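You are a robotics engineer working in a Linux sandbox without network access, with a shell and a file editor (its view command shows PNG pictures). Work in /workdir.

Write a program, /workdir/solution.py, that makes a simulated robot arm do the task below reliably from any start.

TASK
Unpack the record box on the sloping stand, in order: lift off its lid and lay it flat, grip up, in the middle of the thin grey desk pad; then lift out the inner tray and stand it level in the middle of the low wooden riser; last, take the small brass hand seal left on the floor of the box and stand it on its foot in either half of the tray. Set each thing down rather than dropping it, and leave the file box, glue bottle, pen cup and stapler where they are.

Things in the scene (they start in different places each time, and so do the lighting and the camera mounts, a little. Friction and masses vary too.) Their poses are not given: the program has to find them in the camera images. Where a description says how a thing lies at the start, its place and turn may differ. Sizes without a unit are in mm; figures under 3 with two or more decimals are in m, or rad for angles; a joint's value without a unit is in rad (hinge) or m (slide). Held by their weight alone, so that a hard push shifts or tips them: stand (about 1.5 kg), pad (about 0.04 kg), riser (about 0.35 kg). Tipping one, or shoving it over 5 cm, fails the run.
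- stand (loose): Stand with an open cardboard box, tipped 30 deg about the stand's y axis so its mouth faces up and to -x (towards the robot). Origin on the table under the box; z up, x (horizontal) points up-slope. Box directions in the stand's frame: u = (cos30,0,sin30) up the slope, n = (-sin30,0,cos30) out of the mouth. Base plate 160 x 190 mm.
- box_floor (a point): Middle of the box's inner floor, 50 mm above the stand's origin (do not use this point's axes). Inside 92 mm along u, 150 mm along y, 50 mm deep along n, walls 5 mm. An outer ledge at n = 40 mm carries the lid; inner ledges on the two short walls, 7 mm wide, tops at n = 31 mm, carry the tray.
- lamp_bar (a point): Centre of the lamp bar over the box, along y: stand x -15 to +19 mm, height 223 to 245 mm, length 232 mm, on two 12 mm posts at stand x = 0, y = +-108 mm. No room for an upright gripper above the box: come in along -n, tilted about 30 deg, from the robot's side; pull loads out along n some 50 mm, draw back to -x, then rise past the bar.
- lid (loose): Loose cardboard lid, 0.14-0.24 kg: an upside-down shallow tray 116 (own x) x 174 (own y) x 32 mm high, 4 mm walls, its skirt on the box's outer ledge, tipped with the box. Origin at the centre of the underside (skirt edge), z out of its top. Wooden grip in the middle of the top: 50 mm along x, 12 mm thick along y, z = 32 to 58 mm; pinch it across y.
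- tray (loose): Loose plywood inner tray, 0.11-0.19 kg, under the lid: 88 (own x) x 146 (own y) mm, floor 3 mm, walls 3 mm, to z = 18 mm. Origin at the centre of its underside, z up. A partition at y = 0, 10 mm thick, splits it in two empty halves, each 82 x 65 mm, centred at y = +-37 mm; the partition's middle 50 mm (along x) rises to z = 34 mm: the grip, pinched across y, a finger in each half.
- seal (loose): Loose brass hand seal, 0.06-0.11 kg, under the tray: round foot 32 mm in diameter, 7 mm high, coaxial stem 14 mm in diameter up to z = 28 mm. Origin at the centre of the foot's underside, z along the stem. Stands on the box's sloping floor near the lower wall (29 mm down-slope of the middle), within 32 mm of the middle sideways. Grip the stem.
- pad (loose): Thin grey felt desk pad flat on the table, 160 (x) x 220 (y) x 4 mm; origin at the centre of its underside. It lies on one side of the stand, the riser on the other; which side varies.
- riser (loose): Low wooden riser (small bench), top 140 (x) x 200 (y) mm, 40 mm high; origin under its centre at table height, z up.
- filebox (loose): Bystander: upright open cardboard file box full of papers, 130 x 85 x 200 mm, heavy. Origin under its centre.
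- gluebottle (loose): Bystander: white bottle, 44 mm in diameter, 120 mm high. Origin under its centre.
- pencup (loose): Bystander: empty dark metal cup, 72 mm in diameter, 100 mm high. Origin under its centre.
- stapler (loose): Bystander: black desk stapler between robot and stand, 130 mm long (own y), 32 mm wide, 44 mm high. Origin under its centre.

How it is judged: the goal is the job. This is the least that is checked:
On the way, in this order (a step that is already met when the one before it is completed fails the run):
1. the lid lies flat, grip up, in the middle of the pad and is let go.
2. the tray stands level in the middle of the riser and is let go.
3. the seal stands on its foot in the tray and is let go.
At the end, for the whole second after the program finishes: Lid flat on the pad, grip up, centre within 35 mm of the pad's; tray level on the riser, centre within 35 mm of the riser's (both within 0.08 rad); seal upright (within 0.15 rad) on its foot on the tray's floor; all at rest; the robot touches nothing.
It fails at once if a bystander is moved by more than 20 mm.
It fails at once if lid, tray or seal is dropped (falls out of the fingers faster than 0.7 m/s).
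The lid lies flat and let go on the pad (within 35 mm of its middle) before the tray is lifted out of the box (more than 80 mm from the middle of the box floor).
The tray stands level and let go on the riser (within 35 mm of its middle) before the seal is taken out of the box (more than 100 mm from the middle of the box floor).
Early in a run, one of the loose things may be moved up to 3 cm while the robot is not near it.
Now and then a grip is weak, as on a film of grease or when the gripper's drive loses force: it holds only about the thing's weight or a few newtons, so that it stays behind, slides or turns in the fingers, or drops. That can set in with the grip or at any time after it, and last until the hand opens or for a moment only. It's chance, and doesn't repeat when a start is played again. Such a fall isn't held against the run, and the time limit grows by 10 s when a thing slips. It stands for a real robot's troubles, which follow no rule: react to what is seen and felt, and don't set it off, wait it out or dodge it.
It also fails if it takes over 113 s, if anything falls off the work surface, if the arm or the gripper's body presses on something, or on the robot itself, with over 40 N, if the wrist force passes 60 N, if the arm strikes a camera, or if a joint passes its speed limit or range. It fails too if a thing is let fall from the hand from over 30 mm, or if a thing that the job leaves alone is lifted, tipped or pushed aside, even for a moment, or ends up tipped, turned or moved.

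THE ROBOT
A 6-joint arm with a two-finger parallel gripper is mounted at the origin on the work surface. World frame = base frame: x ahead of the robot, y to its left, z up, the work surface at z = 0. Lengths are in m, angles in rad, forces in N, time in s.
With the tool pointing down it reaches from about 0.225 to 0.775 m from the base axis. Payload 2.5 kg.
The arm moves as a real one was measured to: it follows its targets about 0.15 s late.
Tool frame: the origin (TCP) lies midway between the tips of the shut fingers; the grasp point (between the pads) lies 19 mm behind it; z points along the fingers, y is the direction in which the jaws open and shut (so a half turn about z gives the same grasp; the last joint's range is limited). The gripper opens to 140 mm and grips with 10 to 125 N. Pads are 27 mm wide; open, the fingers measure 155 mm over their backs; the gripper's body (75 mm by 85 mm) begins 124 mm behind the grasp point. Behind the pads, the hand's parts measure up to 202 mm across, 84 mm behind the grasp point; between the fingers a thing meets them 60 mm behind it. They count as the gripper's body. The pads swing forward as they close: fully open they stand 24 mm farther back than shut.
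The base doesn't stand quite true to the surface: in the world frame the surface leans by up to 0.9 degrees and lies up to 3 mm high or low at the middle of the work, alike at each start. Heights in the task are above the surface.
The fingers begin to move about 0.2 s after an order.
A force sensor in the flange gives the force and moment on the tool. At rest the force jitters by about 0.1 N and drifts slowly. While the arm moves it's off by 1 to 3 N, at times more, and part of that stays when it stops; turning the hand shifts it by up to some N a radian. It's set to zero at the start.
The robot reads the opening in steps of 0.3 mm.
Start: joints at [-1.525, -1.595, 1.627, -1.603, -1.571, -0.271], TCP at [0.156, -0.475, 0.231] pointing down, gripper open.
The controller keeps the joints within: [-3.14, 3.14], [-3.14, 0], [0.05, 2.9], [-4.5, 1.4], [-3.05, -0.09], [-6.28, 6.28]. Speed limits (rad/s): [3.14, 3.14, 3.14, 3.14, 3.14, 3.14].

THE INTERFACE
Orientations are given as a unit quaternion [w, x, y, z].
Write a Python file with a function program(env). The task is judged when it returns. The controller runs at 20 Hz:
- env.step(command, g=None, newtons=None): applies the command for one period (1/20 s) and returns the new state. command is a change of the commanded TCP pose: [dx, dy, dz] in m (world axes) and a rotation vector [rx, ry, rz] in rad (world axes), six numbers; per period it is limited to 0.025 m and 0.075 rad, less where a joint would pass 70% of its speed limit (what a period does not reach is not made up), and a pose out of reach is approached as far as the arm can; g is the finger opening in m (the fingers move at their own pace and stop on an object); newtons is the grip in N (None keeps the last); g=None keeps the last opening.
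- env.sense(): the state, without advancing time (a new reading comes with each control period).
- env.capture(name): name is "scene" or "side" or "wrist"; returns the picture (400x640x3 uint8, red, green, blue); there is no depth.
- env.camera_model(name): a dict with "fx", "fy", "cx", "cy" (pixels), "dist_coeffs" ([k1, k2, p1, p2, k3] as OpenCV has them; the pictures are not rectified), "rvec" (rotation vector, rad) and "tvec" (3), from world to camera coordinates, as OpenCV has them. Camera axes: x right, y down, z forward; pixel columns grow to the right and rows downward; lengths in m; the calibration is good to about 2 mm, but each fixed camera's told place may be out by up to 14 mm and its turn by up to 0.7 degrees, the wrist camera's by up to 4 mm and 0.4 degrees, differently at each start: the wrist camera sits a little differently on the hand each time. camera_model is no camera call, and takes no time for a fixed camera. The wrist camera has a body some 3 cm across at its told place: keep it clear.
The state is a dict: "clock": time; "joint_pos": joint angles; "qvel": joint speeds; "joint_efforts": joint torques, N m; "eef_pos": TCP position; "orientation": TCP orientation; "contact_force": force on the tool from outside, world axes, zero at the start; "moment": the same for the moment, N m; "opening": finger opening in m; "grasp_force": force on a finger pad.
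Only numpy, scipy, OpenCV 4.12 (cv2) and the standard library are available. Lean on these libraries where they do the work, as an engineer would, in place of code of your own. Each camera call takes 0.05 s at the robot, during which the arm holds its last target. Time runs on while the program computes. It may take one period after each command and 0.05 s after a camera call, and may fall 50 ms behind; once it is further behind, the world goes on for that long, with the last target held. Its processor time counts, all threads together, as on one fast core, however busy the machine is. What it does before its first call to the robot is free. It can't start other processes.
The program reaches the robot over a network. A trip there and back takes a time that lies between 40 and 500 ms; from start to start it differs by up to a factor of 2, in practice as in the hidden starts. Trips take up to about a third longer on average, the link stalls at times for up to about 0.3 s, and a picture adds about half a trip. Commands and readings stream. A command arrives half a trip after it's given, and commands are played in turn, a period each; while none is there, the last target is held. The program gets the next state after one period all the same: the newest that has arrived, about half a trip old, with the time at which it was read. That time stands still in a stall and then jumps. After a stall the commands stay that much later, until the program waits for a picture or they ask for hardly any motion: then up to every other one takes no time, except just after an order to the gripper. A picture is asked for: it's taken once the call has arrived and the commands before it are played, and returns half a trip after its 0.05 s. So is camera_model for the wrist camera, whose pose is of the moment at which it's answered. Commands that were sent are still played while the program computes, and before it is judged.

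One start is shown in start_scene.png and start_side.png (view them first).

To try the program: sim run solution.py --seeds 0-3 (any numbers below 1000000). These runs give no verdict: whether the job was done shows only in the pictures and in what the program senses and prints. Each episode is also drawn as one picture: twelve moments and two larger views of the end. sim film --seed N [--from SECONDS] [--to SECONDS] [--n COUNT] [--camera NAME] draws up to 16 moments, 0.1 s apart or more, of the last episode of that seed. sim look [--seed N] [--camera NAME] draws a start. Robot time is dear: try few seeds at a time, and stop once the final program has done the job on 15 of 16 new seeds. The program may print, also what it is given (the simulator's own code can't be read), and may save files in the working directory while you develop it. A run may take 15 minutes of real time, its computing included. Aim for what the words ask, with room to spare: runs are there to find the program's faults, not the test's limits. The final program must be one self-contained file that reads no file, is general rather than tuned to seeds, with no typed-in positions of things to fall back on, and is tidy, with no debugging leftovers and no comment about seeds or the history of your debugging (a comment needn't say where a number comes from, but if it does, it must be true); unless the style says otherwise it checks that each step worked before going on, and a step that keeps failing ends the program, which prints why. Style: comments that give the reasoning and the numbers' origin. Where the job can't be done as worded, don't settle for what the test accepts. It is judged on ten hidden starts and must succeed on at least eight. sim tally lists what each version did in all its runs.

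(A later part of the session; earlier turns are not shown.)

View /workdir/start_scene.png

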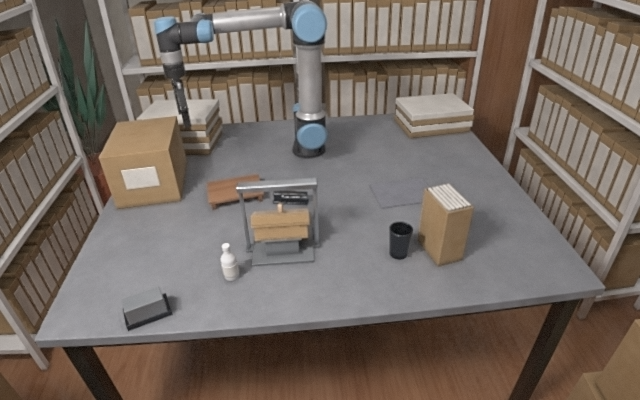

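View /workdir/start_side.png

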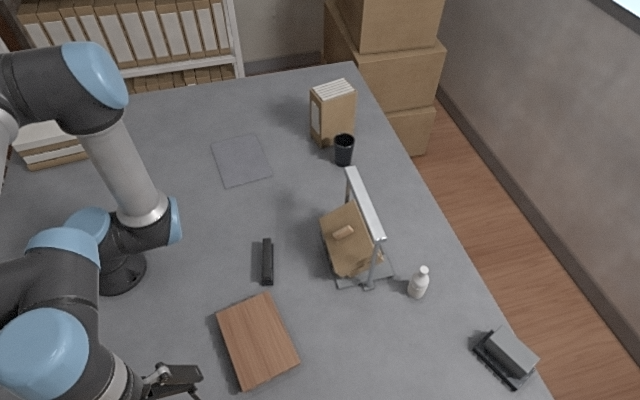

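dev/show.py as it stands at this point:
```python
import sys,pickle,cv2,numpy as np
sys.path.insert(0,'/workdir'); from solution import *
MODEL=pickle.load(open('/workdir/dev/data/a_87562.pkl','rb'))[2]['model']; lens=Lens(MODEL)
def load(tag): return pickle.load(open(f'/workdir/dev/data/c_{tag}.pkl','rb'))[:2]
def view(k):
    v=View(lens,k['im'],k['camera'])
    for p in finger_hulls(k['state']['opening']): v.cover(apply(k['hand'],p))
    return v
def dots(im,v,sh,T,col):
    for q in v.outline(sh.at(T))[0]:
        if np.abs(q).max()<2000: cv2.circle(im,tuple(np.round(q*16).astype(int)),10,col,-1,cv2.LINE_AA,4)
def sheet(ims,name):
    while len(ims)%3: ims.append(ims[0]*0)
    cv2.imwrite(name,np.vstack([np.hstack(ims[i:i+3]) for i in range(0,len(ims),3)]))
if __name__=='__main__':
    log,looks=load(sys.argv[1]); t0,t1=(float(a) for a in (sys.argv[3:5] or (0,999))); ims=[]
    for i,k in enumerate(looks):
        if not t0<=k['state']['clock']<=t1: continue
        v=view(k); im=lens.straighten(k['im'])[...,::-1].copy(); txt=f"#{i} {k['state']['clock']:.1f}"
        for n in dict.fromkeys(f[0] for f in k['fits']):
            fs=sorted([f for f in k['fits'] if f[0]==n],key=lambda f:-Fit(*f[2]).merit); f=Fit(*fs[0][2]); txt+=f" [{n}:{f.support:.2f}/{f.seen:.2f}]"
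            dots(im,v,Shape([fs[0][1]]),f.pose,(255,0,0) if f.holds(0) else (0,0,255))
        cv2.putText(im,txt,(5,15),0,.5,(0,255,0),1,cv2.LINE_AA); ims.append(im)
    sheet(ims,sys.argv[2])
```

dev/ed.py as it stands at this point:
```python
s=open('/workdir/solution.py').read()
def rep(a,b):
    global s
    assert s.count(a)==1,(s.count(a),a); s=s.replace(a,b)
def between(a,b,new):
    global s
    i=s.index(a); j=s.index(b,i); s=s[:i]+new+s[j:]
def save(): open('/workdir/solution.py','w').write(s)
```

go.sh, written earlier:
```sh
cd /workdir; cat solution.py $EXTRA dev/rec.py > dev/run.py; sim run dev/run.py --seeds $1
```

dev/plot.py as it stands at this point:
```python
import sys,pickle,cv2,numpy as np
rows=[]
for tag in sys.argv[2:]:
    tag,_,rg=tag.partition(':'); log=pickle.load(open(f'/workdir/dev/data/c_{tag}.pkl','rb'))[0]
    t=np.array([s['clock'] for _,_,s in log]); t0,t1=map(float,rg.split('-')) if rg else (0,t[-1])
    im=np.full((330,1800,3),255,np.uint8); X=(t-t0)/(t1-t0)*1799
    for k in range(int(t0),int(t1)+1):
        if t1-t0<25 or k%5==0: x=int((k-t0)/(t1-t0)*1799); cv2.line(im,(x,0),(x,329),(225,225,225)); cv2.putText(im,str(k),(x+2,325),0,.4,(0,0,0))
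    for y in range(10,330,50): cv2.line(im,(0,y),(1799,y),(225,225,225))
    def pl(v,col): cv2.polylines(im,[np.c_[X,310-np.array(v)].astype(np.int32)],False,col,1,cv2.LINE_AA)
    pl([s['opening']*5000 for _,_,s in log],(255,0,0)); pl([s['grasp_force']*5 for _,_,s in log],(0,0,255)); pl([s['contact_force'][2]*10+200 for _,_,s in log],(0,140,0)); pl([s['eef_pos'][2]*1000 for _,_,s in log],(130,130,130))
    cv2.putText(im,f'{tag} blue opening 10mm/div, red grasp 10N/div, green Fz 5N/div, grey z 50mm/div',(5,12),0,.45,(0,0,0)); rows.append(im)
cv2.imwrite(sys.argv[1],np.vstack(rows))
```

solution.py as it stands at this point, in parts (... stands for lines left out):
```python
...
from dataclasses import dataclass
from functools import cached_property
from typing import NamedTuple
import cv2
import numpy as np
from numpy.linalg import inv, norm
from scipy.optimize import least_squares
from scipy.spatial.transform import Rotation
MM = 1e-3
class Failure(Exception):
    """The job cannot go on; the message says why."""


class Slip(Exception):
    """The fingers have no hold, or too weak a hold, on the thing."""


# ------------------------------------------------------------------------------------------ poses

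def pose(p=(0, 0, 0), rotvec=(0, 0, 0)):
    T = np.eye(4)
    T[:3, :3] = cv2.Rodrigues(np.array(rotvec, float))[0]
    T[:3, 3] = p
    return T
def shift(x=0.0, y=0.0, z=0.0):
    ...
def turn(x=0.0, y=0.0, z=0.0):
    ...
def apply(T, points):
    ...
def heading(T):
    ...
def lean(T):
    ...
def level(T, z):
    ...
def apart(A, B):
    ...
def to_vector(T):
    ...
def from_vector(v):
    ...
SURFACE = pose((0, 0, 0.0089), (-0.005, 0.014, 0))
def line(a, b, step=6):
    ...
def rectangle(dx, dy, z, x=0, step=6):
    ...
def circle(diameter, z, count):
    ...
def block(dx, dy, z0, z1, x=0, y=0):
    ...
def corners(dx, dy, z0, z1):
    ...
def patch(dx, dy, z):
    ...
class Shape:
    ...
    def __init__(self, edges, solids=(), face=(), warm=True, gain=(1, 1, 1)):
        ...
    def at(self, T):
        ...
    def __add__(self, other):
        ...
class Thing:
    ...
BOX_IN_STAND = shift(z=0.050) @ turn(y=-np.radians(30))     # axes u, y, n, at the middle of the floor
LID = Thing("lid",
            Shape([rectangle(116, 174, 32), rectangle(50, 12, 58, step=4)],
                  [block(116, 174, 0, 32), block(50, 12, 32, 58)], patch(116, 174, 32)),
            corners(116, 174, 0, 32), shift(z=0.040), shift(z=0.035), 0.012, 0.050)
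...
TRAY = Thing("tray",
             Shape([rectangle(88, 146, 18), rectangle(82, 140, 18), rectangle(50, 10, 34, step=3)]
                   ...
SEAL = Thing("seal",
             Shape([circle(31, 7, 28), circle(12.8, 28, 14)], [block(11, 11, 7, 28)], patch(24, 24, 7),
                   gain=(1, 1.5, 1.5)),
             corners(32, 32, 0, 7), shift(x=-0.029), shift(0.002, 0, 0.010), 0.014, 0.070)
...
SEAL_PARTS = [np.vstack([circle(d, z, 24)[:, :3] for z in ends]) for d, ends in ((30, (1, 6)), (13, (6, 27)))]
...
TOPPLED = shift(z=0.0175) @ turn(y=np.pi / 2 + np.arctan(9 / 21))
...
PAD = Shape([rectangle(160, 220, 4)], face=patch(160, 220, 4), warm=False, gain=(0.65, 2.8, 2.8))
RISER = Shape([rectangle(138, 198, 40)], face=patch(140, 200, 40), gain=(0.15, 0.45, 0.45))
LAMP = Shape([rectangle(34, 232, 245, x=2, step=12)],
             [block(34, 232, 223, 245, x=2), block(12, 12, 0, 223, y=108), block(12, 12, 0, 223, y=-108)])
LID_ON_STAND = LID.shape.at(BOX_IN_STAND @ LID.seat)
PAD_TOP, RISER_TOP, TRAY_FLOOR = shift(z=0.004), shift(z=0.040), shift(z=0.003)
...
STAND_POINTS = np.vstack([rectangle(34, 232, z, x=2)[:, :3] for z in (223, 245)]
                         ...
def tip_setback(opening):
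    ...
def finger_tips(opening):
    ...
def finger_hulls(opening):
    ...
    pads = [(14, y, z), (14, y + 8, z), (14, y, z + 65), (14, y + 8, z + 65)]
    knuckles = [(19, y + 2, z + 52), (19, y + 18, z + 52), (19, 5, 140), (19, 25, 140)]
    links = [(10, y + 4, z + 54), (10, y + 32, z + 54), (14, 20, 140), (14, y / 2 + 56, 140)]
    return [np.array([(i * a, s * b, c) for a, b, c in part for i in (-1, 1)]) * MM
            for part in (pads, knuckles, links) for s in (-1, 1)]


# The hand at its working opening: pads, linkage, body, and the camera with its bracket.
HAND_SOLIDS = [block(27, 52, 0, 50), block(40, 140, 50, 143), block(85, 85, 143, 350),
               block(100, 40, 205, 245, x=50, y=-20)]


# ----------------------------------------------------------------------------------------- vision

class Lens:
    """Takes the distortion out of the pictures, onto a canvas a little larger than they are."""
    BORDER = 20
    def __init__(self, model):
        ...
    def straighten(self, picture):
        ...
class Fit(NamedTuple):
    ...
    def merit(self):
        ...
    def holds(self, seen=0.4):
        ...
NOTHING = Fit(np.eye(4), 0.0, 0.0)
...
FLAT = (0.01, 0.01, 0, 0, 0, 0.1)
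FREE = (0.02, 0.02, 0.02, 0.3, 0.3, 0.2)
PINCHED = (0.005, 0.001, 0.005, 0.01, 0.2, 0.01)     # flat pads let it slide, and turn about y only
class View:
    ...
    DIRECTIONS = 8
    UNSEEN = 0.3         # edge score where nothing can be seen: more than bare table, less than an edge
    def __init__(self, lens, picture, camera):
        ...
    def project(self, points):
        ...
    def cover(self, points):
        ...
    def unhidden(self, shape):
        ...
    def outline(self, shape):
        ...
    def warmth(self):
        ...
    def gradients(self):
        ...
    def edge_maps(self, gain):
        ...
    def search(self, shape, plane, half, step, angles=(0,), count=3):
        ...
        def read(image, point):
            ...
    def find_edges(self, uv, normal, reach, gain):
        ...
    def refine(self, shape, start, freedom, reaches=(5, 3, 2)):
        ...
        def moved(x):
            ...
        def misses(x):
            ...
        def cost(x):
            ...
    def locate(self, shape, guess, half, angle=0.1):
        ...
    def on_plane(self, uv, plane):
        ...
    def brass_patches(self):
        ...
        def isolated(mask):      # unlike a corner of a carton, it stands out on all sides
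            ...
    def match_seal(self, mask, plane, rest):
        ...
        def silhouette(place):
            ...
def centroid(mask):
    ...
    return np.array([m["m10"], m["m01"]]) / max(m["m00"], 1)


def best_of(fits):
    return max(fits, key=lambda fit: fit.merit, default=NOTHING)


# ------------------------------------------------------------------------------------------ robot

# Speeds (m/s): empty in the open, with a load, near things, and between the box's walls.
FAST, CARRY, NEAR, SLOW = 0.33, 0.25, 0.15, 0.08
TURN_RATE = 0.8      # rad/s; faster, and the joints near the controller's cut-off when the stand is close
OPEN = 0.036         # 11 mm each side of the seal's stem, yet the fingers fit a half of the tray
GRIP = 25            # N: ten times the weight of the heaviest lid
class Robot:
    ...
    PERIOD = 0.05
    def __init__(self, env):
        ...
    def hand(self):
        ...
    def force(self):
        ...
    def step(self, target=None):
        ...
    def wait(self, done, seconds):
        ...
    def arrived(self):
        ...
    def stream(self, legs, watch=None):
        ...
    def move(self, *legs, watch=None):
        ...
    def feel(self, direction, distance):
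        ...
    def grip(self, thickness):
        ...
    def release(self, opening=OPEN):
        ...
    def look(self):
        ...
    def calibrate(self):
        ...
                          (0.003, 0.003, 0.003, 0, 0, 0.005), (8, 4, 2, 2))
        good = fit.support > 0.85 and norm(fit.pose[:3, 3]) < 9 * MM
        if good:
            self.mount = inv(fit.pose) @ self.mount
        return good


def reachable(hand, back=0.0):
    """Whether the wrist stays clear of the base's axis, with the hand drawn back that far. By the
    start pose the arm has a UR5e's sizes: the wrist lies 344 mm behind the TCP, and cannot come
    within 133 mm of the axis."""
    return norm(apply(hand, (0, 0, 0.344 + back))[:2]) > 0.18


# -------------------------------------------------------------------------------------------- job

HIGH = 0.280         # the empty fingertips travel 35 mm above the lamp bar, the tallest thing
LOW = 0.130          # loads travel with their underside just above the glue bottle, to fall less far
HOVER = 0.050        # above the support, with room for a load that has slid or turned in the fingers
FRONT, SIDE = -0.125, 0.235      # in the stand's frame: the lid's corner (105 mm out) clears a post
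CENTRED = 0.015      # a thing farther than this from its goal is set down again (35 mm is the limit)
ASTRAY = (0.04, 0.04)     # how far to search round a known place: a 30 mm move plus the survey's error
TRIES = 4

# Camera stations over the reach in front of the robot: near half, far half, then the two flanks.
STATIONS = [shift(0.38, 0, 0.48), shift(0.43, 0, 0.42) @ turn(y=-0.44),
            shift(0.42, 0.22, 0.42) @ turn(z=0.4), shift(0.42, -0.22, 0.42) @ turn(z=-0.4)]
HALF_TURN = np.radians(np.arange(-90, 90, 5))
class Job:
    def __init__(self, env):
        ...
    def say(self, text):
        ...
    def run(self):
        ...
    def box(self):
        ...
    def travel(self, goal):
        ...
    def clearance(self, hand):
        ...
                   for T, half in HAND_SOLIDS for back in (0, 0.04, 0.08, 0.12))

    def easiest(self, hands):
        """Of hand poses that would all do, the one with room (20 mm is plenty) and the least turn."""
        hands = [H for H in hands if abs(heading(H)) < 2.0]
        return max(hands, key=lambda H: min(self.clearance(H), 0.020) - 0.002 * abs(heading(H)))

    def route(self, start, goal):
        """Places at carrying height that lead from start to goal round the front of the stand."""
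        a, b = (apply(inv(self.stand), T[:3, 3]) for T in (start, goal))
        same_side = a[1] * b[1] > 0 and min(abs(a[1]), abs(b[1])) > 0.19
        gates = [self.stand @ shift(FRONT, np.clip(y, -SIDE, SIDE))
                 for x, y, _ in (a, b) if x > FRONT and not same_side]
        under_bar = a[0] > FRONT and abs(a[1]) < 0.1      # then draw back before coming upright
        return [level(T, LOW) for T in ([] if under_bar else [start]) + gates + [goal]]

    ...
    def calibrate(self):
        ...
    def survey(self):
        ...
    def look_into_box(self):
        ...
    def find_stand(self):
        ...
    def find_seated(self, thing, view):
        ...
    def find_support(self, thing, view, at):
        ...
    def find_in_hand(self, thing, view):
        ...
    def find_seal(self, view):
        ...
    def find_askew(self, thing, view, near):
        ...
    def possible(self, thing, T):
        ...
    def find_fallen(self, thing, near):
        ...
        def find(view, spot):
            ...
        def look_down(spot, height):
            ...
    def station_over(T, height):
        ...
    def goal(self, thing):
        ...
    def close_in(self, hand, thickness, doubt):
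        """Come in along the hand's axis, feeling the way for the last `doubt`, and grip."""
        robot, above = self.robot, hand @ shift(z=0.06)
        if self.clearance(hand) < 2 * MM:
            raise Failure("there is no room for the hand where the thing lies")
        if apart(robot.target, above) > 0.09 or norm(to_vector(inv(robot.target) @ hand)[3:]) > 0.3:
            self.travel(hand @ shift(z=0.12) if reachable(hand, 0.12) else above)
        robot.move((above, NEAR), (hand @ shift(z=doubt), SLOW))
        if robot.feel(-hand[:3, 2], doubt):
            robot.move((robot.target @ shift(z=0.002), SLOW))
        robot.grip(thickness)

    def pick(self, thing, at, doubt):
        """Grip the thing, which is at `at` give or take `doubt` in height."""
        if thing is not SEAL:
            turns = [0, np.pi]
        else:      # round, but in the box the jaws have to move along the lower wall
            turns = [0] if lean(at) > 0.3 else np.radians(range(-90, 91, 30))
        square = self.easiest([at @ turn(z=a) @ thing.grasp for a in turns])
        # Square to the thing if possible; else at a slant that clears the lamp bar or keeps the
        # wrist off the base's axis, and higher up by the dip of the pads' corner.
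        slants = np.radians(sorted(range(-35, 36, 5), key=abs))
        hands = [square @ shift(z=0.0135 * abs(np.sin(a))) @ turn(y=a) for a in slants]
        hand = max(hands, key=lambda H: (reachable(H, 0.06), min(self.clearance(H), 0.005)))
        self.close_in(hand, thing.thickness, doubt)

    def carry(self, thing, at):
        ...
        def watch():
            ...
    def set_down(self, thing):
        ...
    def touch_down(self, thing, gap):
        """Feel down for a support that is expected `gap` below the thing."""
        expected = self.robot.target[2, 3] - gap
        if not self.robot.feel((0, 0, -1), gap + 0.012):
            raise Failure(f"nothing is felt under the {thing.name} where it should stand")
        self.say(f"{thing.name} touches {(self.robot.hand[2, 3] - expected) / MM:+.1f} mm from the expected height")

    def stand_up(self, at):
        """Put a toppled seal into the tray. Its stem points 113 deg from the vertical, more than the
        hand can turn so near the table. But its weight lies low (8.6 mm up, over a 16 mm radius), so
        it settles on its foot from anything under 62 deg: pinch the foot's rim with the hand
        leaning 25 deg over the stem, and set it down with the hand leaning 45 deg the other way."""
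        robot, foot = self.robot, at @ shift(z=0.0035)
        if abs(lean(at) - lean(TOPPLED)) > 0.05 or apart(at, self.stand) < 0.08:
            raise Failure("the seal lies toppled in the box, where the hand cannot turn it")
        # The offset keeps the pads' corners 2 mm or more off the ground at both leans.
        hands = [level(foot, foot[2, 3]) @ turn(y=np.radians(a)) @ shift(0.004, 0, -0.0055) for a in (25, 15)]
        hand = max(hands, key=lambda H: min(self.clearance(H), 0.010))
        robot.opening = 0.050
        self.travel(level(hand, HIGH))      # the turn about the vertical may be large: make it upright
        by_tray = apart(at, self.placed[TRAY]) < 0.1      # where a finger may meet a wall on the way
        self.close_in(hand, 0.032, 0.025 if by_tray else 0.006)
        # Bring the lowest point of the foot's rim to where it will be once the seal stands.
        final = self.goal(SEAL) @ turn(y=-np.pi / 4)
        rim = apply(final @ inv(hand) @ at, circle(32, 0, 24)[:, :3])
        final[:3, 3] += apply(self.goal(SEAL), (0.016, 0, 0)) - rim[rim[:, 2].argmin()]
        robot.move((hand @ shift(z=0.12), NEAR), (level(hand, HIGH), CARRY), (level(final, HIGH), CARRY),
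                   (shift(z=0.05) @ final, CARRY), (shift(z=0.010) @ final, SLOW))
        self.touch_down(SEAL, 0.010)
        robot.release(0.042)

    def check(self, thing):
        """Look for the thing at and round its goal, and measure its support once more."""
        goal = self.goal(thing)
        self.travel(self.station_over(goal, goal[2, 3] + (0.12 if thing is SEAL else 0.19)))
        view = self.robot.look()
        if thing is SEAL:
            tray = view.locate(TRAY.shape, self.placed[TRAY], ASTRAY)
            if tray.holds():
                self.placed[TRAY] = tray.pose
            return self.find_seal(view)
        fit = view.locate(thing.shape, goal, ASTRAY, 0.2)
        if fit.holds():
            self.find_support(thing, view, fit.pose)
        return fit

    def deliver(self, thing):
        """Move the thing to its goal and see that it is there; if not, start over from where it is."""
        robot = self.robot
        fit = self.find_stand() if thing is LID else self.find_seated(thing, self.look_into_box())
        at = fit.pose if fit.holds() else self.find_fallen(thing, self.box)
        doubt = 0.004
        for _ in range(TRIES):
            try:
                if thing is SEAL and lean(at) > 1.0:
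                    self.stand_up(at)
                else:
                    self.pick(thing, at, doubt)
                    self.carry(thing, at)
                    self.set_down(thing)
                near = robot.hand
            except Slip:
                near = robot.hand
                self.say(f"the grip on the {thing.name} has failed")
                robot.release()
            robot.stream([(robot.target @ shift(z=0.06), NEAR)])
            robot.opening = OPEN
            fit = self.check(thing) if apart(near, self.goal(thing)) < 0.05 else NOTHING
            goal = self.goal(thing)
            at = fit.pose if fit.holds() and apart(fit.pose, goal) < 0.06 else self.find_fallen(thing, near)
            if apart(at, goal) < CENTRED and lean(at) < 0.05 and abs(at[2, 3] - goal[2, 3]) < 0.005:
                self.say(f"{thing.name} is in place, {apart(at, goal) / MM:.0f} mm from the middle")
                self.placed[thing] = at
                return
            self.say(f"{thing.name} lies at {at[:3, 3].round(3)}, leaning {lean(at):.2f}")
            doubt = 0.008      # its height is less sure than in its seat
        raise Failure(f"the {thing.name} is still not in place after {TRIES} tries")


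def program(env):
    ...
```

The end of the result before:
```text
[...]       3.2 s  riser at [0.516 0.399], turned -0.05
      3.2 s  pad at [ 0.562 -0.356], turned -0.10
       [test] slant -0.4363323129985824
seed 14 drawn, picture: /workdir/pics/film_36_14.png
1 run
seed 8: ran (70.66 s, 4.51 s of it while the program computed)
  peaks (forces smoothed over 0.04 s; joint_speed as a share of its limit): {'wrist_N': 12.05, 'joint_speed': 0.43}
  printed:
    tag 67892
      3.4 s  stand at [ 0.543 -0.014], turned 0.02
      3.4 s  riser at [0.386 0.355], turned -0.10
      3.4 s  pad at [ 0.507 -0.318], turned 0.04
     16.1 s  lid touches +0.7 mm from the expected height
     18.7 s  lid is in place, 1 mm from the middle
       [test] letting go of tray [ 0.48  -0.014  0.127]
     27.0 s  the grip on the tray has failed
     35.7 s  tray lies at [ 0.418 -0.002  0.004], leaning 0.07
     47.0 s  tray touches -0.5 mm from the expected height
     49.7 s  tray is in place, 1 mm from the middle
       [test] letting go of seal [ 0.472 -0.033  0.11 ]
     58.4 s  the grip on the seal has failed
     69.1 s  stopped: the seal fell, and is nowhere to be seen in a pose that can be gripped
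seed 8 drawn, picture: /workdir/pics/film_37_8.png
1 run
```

```bash
cd /workdir; cp dev/data/c_67892.pkl dev/data/c_drop7.pkl; python3 dev/show.py 67892 m1.png 57 80; cd dev; python3 -c "
from show import *
import os
np.set_printoptions(precision=3,suppress=True,linewidth=200)
if os.path.exists('data/c_85570.pkl'):
  log,_=load('85570')
  for T,g,s in log[-14:]:
    q=s['orientation']; H=pose(s['eef_pos'],Rotation.from_quat(q,scalar_first=True).as_rotvec()); w=apply(H,(0,0,-.344)); print(s['clock'],s['joint_pos'],w,norm(w[:2]).round(3),s['joint_efforts'])
for t in ('drop3','drop6','81781','95653'):
  log,_=load(t); s=max((x[2] for x in log),key=lambda s:s['joint_pos'][2]);H=pose(s['eef_pos'],Rotation.from_quat(s['orientation'],scalar_first=True).as_rotvec()); w=apply(H,(0,0,-.344)); print(t,s['joint_pos'],w,norm(w[:2]).round(3))
"
```

View /workdir/m1.png

View /workdir/pics/film_36_14.png

```text
7.6667 [-1.201 -3.092  2.78  -1.945 -0.88  -0.672] [0.134 0.024 0.368] 0.136 [ 14.187  39.916 -24.253  -4.587   0.119   0.812]
7.7167 [-1.219 -3.115  2.781 -1.92  -0.865 -0.685] [0.134 0.025 0.366] 0.136 [  8.657  33.61  -23.764  -3.964   0.45    0.496]
7.7667 [-1.229 -3.127  2.782 -1.906 -0.856 -0.692] [0.133 0.025 0.365] 0.136 [  4.707  28.935 -23.337  -3.537   0.692   0.281]
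7.8167 [-1.234 -3.134  2.782 -1.898 -0.851 -0.696] [0.133 0.025 0.364] 0.136 [  2.335  26.133 -23.047  -3.283   0.841   0.145]
7.8667 [-1.236 -3.137  2.782 -1.894 -0.849 -0.698] [0.133 0.025 0.364] 0.135 [  1.081  24.379 -22.875  -3.158   0.914   0.1  ]
7.9167 [-1.237 -3.139  2.782 -1.892 -0.848 -0.699] [0.133 0.025 0.364] 0.135 [  0.42   23.827 -22.785  -3.053   0.965   0.035]
7.9667 [-1.238 -3.14   2.782 -1.891 -0.847 -0.7  ] [0.133 0.025 0.364] 0.135 [  0.165  23.475 -22.729  -3.016   0.971   0.054]
8.0167 [-1.238 -3.14   2.782 -1.891 -0.847 -0.7  ] [0.133 0.025 0.364] 0.135 [  1.042  24.455 -22.337  -3.225   0.941   0.091]
8.0667 [-1.236 -3.138  2.783 -1.894 -0.848 -0.698] [0.133 0.025 0.364] 0.135 [  4.243  27.503 -21.561  -3.697   0.756   0.377]
8.1167 [-1.23  -3.132  2.785 -1.908 -0.852 -0.691] [0.133 0.025 0.364] 0.136 [  7.949  31.708 -20.605  -4.315   0.606   0.623]
8.1667 [-1.217 -3.116  2.79  -1.937 -0.861 -0.677] [0.134 0.025 0.363] 0.136 [  9.927  34.977 -20.159  -4.674   0.449   0.763]
8.2167 [-1.194 -3.089  2.798 -1.987 -0.876 -0.655] [0.134 0.024 0.363] 0.137 [  8.987  35.999 -20.75   -4.619   0.437   0.647]
8.2667 [-1.163 -3.05   2.808 -2.056 -0.896 -0.625] [0.136 0.024 0.362] 0.138 [  5.931  34.616 -21.813  -4.262   0.561   0.415]
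8.2667 [-1.163 -3.05   2.808 -2.056 -0.896 -0.625] [0.136 0.024 0.362] 0.138 [  5.931  34.616 -21.813  -4.262   0.561   0.415]
drop3 [-0.949 -2.699  2.633 -1.896 -0.926 -1.054] [ 0.167 -0.003  0.409] 0.167
drop6 [-0.515 -1.984  2.706 -2.896 -1.168 -0.651] [0.245 0.015 0.35 ] 0.246
81781 [-0.432 -1.868  2.609 -2.766 -1.332 -0.459] [0.287 0.015 0.349] 0.288
95653 [ 0.023 -2.123  2.663 -2.739 -1.627  0.092] [0.191 0.138 0.382] 0.236
```

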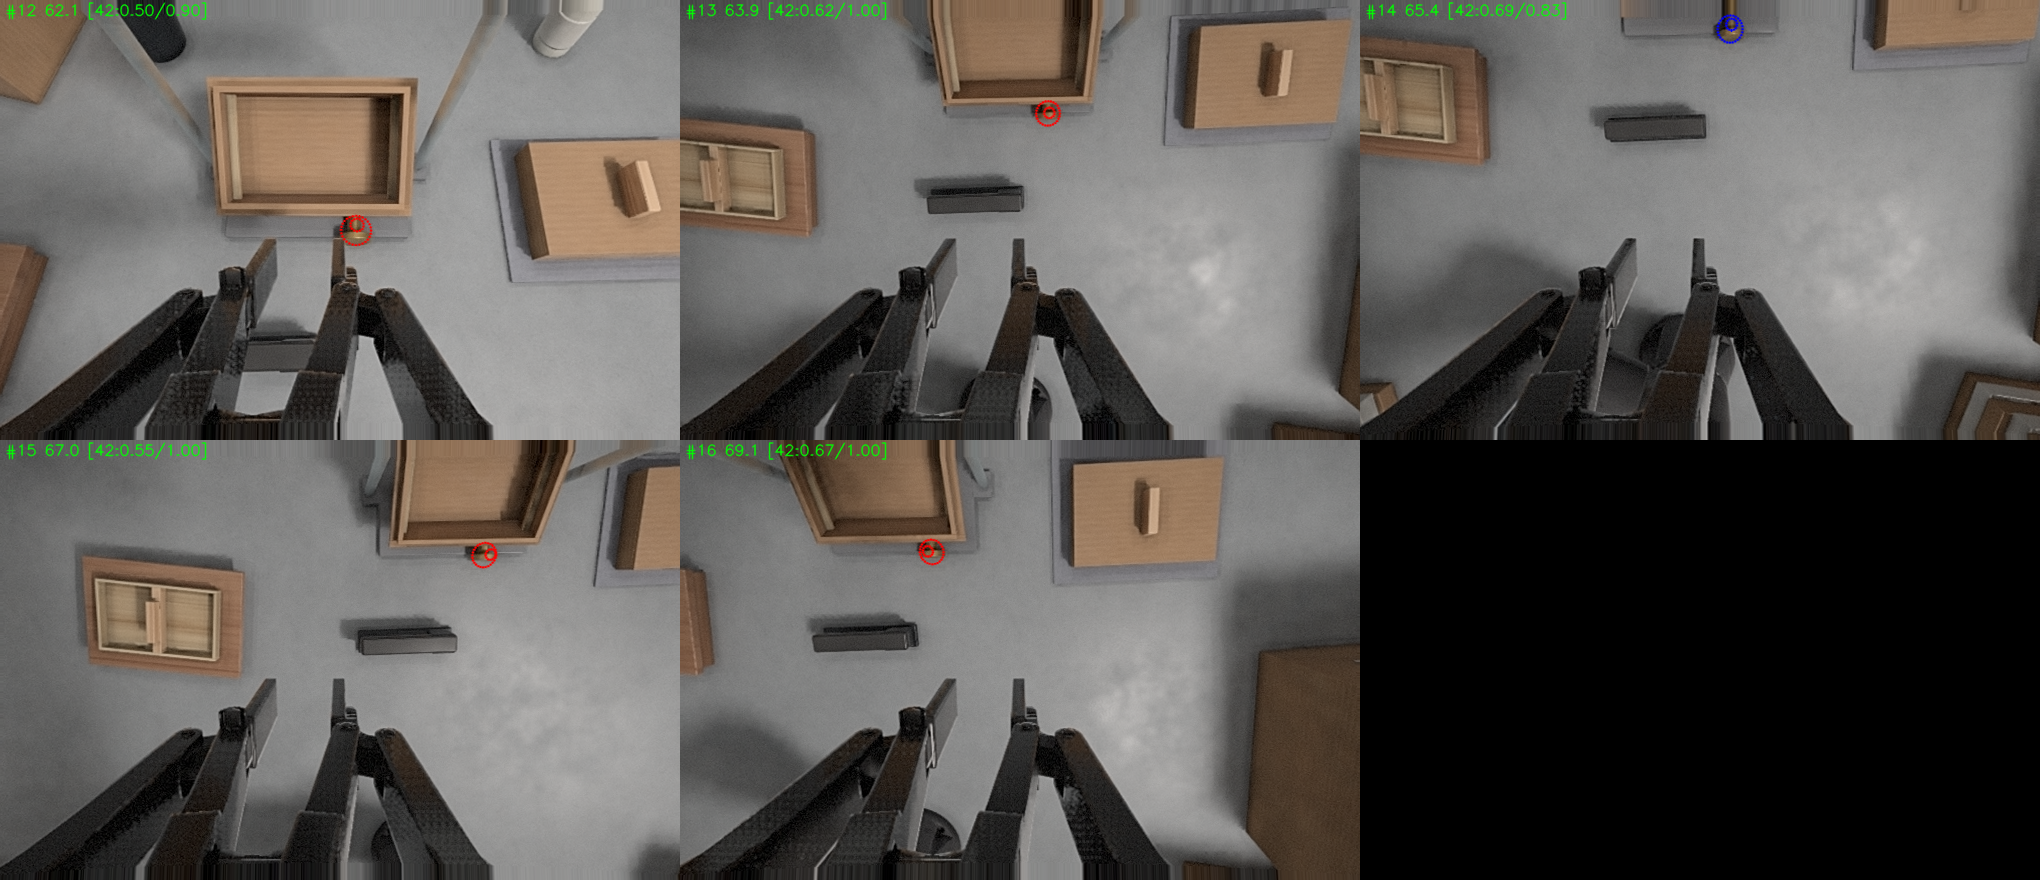

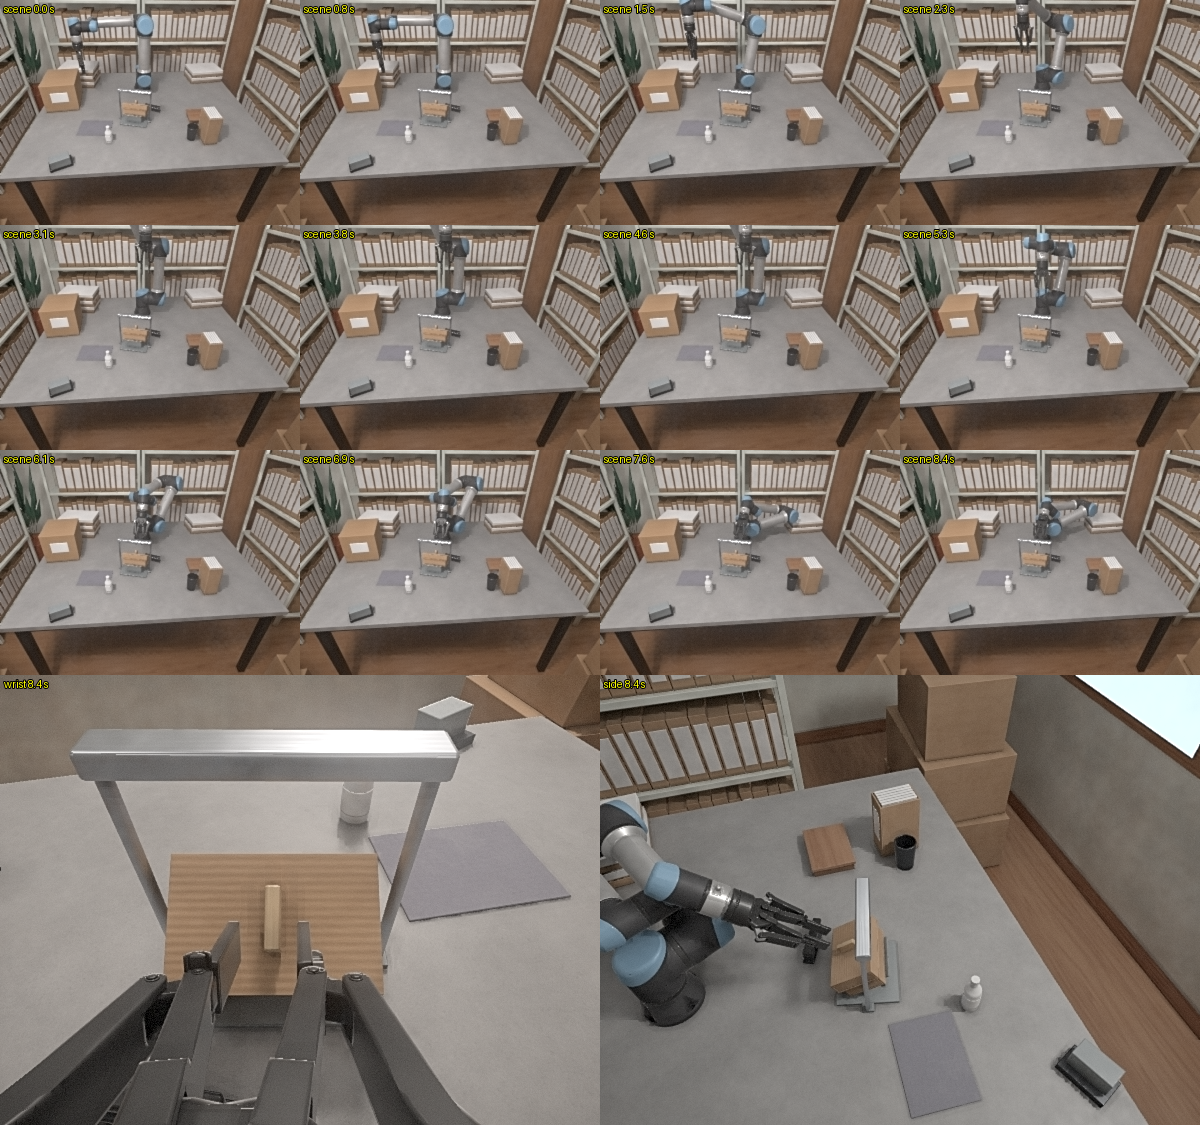

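```bash
cd /workdir; python3 - <<'E'
import sys; sys.path.insert(0,'/workdir/dev')
from ed import *
between("def reachable(","# ------------------------------------------------------------------------------------------"+"-- job",'''def reachable(hand, back=0.0):
    """Whether the arm can hold the hand there, drawn back that far, without cramping near its base.

    The start pose fits a UR5e's sizes: the shoulder 163 mm up, the wrist 344 mm behind the TCP and
    133 mm beside the arm's plane, and the forearm's end another 100 mm in. That end has to stay
    170 mm from the shoulder: in a trial the folded arm met itself at about 140 mm."""
    wrist = apply(SURFACE @ hand, (0, 0, 0.344 + back))
    if norm(wrist[:2]) < 0.18:
        return False
    arm = turn(z=np.arctan2(wrist[1], wrist[0]) - np.arcsin(0.133 / norm(wrist[:2])))[:3, :3]
    outward = np.cross(arm[:, 1], hand[:3, 2])
    x, _, z = (wrist - 0.100 * outward / norm(outward)) @ arm
    return np.hypot(x, z - 0.163) > 0.170


''')
rep('''        hand = max(hands, key=lambda H: (reachable(H, 0.06), min(self.clearance(H), 0.005)))
        self.close_in(hand, thing.thickness, doubt)
''','''        self.close_in(self.first_fit(hands), thing.thickness, doubt)
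''')
rep('''        if self.clearance(hand) < 2 * MM:
            raise Failure("there is no room for the hand where the thing lies")
''','')
rep('''    def route(self, start, goal):''','''    def first_fit(self, hands):
        """The first of these hand poses that the arm can come in to with 4 mm to spare."""
        for hand in hands:
            if reachable(hand) and reachable(hand, 0.06) and self.clearance(hand) > 4 * MM:
                return hand
        raise Failure(f"there is no room for the hand at {hands[0][:3, 3].round(3)}")

    def route(self, start, goal):''')
between("        hands = [level(foot, foot[2, 3])","        robot.opening = 0.050",'''        hand = self.first_fit([level(foot, foot[2, 3]) @ turn(y=np.radians(a)) @ shift(0.004, 0, -0.0055)
                               for a in (25, 15)])

        def landing(goal):      # the rim's lowest point goes where it will be once the seal stands
            leaning = goal @ turn(y=-np.pi / 4)
            rim = apply(leaning @ inv(hand) @ at, circle(32, 0, 24)[:, :3])
            return shift(*apply(goal, (0.016, 0, 0)) - rim[rim[:, 2].argmin()]) @ leaning

        final = self.first_fit([landing(self.goal(SEAL) @ turn(z=a)) for a in (0, np.pi)])
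''')
between("        # Bring the lowest point of the foot","        robot.move((hand @ shift(z=0.12), NEAR)","")
rep("robot.move((hand @ shift(z=0.12), NEAR), (level(hand, HIGH)","robot.move((hand @ shift(z=0.06), NEAR), (level(hand, HIGH)")
save()
E
cd dev; python3 -c "
from show import *
import glob
# reach model against logged elbow angles, and nominal poses over the whole range of stands
src=open('../solution.py').read()
for t in ('85570','drop6','81781','11001'):
  log,_=load(t); out=[]
  for _,_,s in log:
    H=inv(SURFACE)@pose(s['eef_pos'],Rotation.from_quat(s['orientation'],scalar_first=True).as_rotvec())@turn(x=np.pi); out.append((s['joint_pos'][2],reachable(H)))
  o=np.array(out); print(t,'max ok',o[o[:,1]>0,0].max().round(3),'min bad',o[o[:,1]==0,0].min(initial=9).round(3))
j=Job.__new__(Job); j.riser=shift(.4,.4); bad=0
for x in (.43,.44,.45,.46,.48):
  n=0;N=0;m=9
  for y in np.linspace(-.14,.14,9):
    for a in np.linspace(-.65,.65,9):
      j.stand=shift(x,y)@turn(z=a)
      for th,dy,du in ((LID,0,0),(TRAY,0,0),(SEAL,-.034,-.003),(SEAL,.034,-.003)):
        H=j.box@th.seat@shift(du,dy)@th.grasp; N+=1; n+=not(reachable(H) and reachable(H,.06)); m=min(m,j.clearance(H))
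  print(x,n,N,round(m,4))
"
```

```text
85570 max ok 2.645 min bad 2.671
drop6 max ok 2.706 min bad 9.0
81781 max ok 2.609 min bad 9.0
11001 max ok 2.657 min bad 9.0
0.43 3 324 0.0075
0.44 0 324 0.0075
0.45 0 324 0.0075
0.46 0 324 0.0075
0.48 0 324 0.0075
```

```bash
cd /workdir; echo "SL=(-22,-22)" > dev/plan.py; EXTRA="dev/plan.py dev/slant.py" bash dev/go.sh 13; echo "PLAN={'seal':2.0}" > dev/plan.py; EXTRA="dev/plan.py dev/drop.py" bash dev/go.sh 3;  echo "PLAN={'lid':2.6,'tray':2.7,'seal':2.3}" > dev/plan.py; EXTRA="dev/plan.py dev/drop.py" bash dev/go.sh 14
```

```text
seed 13: ran (78.95 s, 3.03 s of it while the program computed)
  peaks (forces smoothed over 0.04 s; joint_speed as a share of its limit): {'wrist_N': 17.65, 'joint_speed': 0.49}
  printed:
    tag 13820
      6.3 s  stand at [0.706 0.137], turned 0.29
      6.3 s  riser at [0.468 0.174], turned -0.00
      6.3 s  pad at [ 0.477 -0.399], turned -0.01
       [test] slant -0.3839724354387525
       [test] held [-0.017  0.    -0.043 -0.001  0.36   0.001]
     22.9 s  lid touches +1.1 mm from the expected height
     26.0 s  lid is in place, 1 mm from the middle
       [test] slant -0.3839724354387525
       [test] held [-0.007  0.    -0.016 -0.001  0.363 -0.002]
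     41.8 s  tray touches +0.6 mm from the expected height
     44.9 s  tray is in place, 2 mm from the middle
     57.0 s  the grip on the seal has failed
     59.8 s  seal lies at [0.68  0.128 0.037], leaning 0.52
     74.4 s  seal touches +0.3 mm from the expected height
     77.3 s  seal is in place, 0 mm from the middle
     77.3 s  done
seed 13 drawn, picture: /workdir/pics/film_38_13.png
1 run
seed 3: ran (54.8 s, 2.73 s of it while the program computed)
  peaks (forces smoothed over 0.04 s; joint_speed as a share of its limit): {'wrist_N': 18.01, 'joint_speed': 0.4}
  printed:
    tag 42051
      6.1 s  stand at [ 0.618 -0.049], turned -0.01
      6.1 s  riser at [ 0.333 -0.256], turned -0.09
      6.1 s  pad at [0.519 0.28 ], turned -0.09
     19.9 s  lid touches -0.1 mm from the expected height
     22.8 s  lid is in place, 4 mm from the middle
     36.3 s  tray touches +0.1 mm from the expected height
     39.3 s  tray is in place, 1 mm from the middle
       [test] letting go of seal [ 0.513 -0.043  0.13 ]
     48.8 s  the grip on the seal has failed
     53.2 s  seal lies at [ 0.425 -0.148  0.017], leaning 1.98
     53.2 s  stopped: there is no room for the hand at [ 0.424 -0.152  0.009]
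seed 3 drawn, picture: /workdir/pics/film_39_3.png
1 run
seed 14: ran (70.45 s, 2.58 s of it while the program computed)
  peaks (forces smoothed over 0.04 s; joint_speed as a share of its limit): {'wrist_N': 11.2, 'joint_speed': 0.44}
  printed:
    tag 85570
      3.3 s  stand at [ 0.489 -0.079], turned -0.27
      3.3 s  riser at [0.516 0.399], turned -0.05
      3.3 s  pad at [ 0.562 -0.356], turned -0.10
       [test] letting go of lid [ 0.315 -0.238  0.165]
     12.6 s  the grip on the lid has failed
     16.9 s  lid lies at [ 0.394 -0.309 -0.   ], leaning 0.01
     26.6 s  lid touches +1.4 mm from the expected height
     29.1 s  lid is in place, 3 mm from the middle
       [test] letting go of tray [ 0.469 -0.074  0.087]
     38.5 s  the grip on the tray has failed
     41.9 s  tray lies at [ 0.472 -0.076  0.076], leaning 0.52
     52.3 s  tray touches +0.3 mm from the expected height
     55.0 s  tray is in place, 1 mm from the middle
       [test] letting go of seal [0.392 0.031 0.14 ]
     64.4 s  the grip on the seal has failed
     68.9 s  seal lies at [0.443 0.086 0.018], leaning 1.98
     68.9 s  stopped: there is no room for the hand at [0.439 0.084 0.009]
seed 14 drawn, picture: /workdir/pics/film_40_14.png
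1 run
```

```bash
cd /workdir/dev; cp data/c_42051.pkl data/c_drop8.pkl; cp data/c_85570.pkl data/c_drop9.pkl; python3 -c "
from show import *
ims=[]
for t in ('drop8','drop9'):
  log,looks=load(t); j=Job.__new__(Job); j.stand,j.pad,j.riser,tr=looks[-1]['world']; j.placed={TRAY:tr}
  at=j.find_seal(view(looks[-1])).pose; foot=at@shift(z=.0035); print(t,heading(at),apply(inv(j.stand),at[:3,3]),apply(inv(j.riser),at[:3,3]))
  for fl in (0,np.pi):
    print([(a,round(j.clearance(H)*1000),reachable(H)) for a in (35,25,15,5,0) for H in [level(foot,foot[2,3])@turn(y=np.radians(a))@shift(.004,0,-.0055)@turn(z=fl)]])
  ims.append(looks[-1]['im'][...,::-1])
cv2.imwrite('../m1.png',np.hstack(ims))
"
```

View /workdir/m1.png

```text
drop8 -1.8325957145940461 [-0.19161683 -0.09970477  0.0175    ] [0.0778574 0.1245318 0.0175   ]
[(35, -11, np.True_), (25, -5, np.True_), (15, 0, np.True_), (5, 5, np.True_), (0, 7, np.True_)]
[(35, -11, np.True_), (25, -5, np.True_), (15, 0, np.True_), (5, 5, np.True_), (0, 7, np.True_)]
drop9 -2.8797932657906435 [-0.08803014  0.14671217  0.0175    ] [-0.03583067 -0.32219424  0.0175    ]
[(35, 2, np.False_), (25, -1, np.True_), (15, -1, np.True_), (5, -1, np.True_), (0, -1, np.True_)]
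[(35, 2, np.False_), (25, -1, np.True_), (15, -1, np.True_), (5, -1, np.True_), (0, -1, np.True_)]
```

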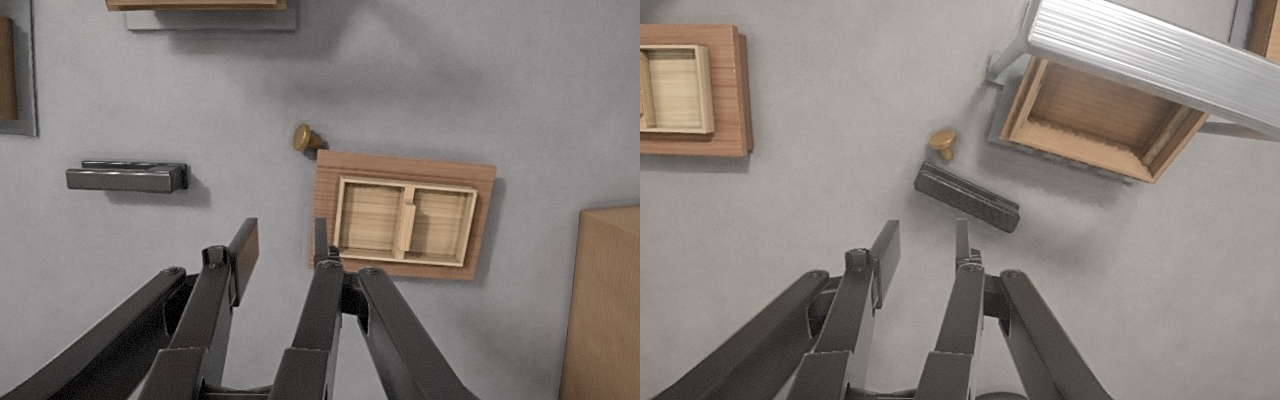

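```bash
cd /workdir; python3 - <<'E'
import sys; sys.path.insert(0,'/workdir/dev')
from ed import *
between("    def stand_up(self, at):","    def check(self",'''    def turn_seal(self, at):
        """Take a toppled seal, pinched by the rim of its foot, one stage towards standing.

        Its stem points 113 deg from the vertical, more than the hand can turn so near the table.
        But its weight lies low (8.6 mm up, over a 16 mm radius), so it settles on its foot from
        anything under 62 deg: the hand leans 25 deg over the stem, and sets it down at 45 deg. The
        hand may lean only where it is known to have room, so the seal is first lifted straight up
        and laid in the tray with its stem towards the robot."""
        if lean(at @ inv(TOPPLED)) > 0.05:
            raise Failure("the seal lies toppled in the box, where the hand cannot turn it")
        robot, goal, foot = self.robot, self.goal(SEAL), at @ shift(z=0.0035)
        in_tray = apart(at, self.placed[TRAY]) < 0.07
        if in_tray and np.cos(heading(at) - heading(goal)) < -0.7:
            ways = [(np.radians(a), 0) for a in (25, 15)]
            on_rim = shift(0.016) @ turn(y=np.pi / 4) @ shift(-0.016)
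            ends = [goal @ turn(z=a) @ on_rim for a in (0, np.pi)]
        else:
            ways = [(0, np.pi), (0, 0)]
            ends = [goal @ turn(z=np.pi) @ shift(-0.010) @ TOPPLED]
        # The offset keeps the pads' corners 2 mm or more off the ground at either end of the turn.
        hand = self.first_fit([level(foot, foot[2, 3]) @ turn(y=slant) @ shift(0.004, 0, -0.0055) @ turn(z=side)
                               for slant, side in ways])
        final = self.first_fit([end @ inv(at) @ hand for end in ends])
        robot.opening = OPEN_FOOT
        self.travel(level(hand, HIGH))      # large turns about the vertical are made upright and high
        self.close_in(hand, 0.032, 0.022 if in_tray else 0.006)      # a finger may meet the partition
        robot.move((hand @ shift(z=0.06), NEAR), (level(hand, HIGH), CARRY), (level(final, HIGH), CARRY),
                   (shift(z=0.05) @ final, CARRY), (shift(z=0.006) @ final, SLOW))
        self.touch_down(SEAL, 0.006)
        robot.release(OPEN_FOOT)

''')
rep("self.stand_up(at)","self.turn_seal(at)")
rep("GRIP = 25 ","OPEN_FOOT = 0.043    # round the seal's foot, 4 mm short of the tray half's walls\nGRIP = 25 ")
rep("TRIES = 4","TRIES = 5")
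rep('''HAND_SOLIDS = [block(27, 52, 0, 50), block(40, 140, 50, 143), block(85, 85, 143, 350),
''','''HAND_SOLIDS = [block(27, 56, 0, 50), block(40, 116, 50, 75), block(40, 140, 75, 143), block(85, 85, 143, 350),
''')
rep("# The hand at its working opening: pads, linkage, body, and the camera with its bracket.","# The hand at its working opening, roughly: pads, knuckles, linkage, body, and camera with bracket.")
save()
E
echo "PLAN={'seal':2.0}" > dev/plan.py; EXTRA="dev/plan.py dev/drop.py" bash dev/go.sh 3;  echo "PLAN={'seal':2.4}" > dev/plan.py; EXTRA="dev/plan.py dev/drop.py" bash dev/go.sh 15-16
```

```text
seed 3: ran (98.22 s, 2.57 s of it while the program computed)
  peaks (forces smoothed over 0.04 s; joint_speed as a share of its limit): {'wrist_N': 19.23, 'joint_speed': 0.4}
  printed:
    tag 42051
      5.9 s  stand at [ 0.618 -0.049], turned -0.01
      5.9 s  riser at [ 0.334 -0.256], turned -0.09
      5.9 s  pad at [0.519 0.28 ], turned -0.09
     19.4 s  lid touches -0.3 mm from the expected height
     22.3 s  lid is in place, 4 mm from the middle
     35.7 s  tray touches +0.1 mm from the expected height
     38.7 s  tray is in place, 1 mm from the middle
       [test] letting go of seal [ 0.513 -0.043  0.13 ]
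     48.1 s  the grip on the seal has failed
     52.7 s  seal lies at [ 0.42  -0.081  0.017], leaning 1.98
     66.2 s  seal touches -0.3 mm from the expected height
     68.9 s  seal lies at [ 0.349 -0.233  0.06 ], leaning 1.98
     93.0 s  seal touches -1.8 mm from the expected height
     96.5 s  seal is in place, 4 mm from the middle
     96.5 s  done
seed 3 drawn, picture: /workdir/pics/film_41_3.png
1 run
seed 15: ran (89.37 s, 2.37 s of it while the program computed)
  peaks (forces smoothed over 0.04 s; joint_speed as a share of its limit): {'wrist_N': 10.68, 'joint_speed': 0.5}
  printed:
    tag 29542
      3.2 s  stand at [0.569 0.141], turned 0.13
      3.2 s  riser at [ 0.53  -0.298], turned 0.17
      3.2 s  pad at [0.519 0.412], turned 0.16
     15.3 s  lid touches +0.4 mm from the expected height
     17.9 s  lid is in place, 1 mm from the middle
     30.2 s  tray touches +1.6 mm from the expected height
     32.9 s  tray is in place, 1 mm from the middle
       [test] letting go of seal [0.453 0.068 0.14 ]
     42.3 s  the grip on the seal has failed
     46.5 s  seal lies at [ 0.478 -0.106  0.018], leaning 1.98
     60.6 s  seal touches +0.0 mm from the expected height
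     63.0 s  seal lies at [ 0.54  -0.262  0.06 ], leaning 1.98
     84.7 s  seal touches -0.7 mm from the expected height
     87.8 s  seal is in place, 3 mm from the middle
     87.8 s  done
seed 16: ran (63.81 s, 2.07 s of it while the program computed)
  peaks (forces smoothed over 0.04 s; joint_speed as a share of its limit): {'wrist_N': 13.21, 'joint_speed': 0.64}
  printed:
    tag 88399
      3.3 s  stand at [0.474 0.109], turned 0.32
      3.3 s  riser at [0.486 0.374], turned -0.05
      3.3 s  pad at [ 0.534 -0.34 ], turned -0.10
     15.9 s  lid touches +1.4 mm from the expected height
     18.4 s  lid is in place, 1 mm from the middle
     31.4 s  tray touches +0.4 mm from the expected height
     34.0 s  tray is in place, 1 mm from the middle
       [test] letting go of seal [0.325 0.164 0.14 ]
     43.2 s  the grip on the seal has failed
     47.8 s  seal lies at [0.278 0.323 0.   ], leaning 0.00
     59.8 s  seal touches +0.5 mm from the expected height
     62.2 s  seal is in place, 1 mm from the middle
     62.2 s  done
seed 15 drawn, picture: /workdir/pics/film_43_15.png
seed 16 drawn, picture: /workdir/pics/film_43_16.png
2 run
```

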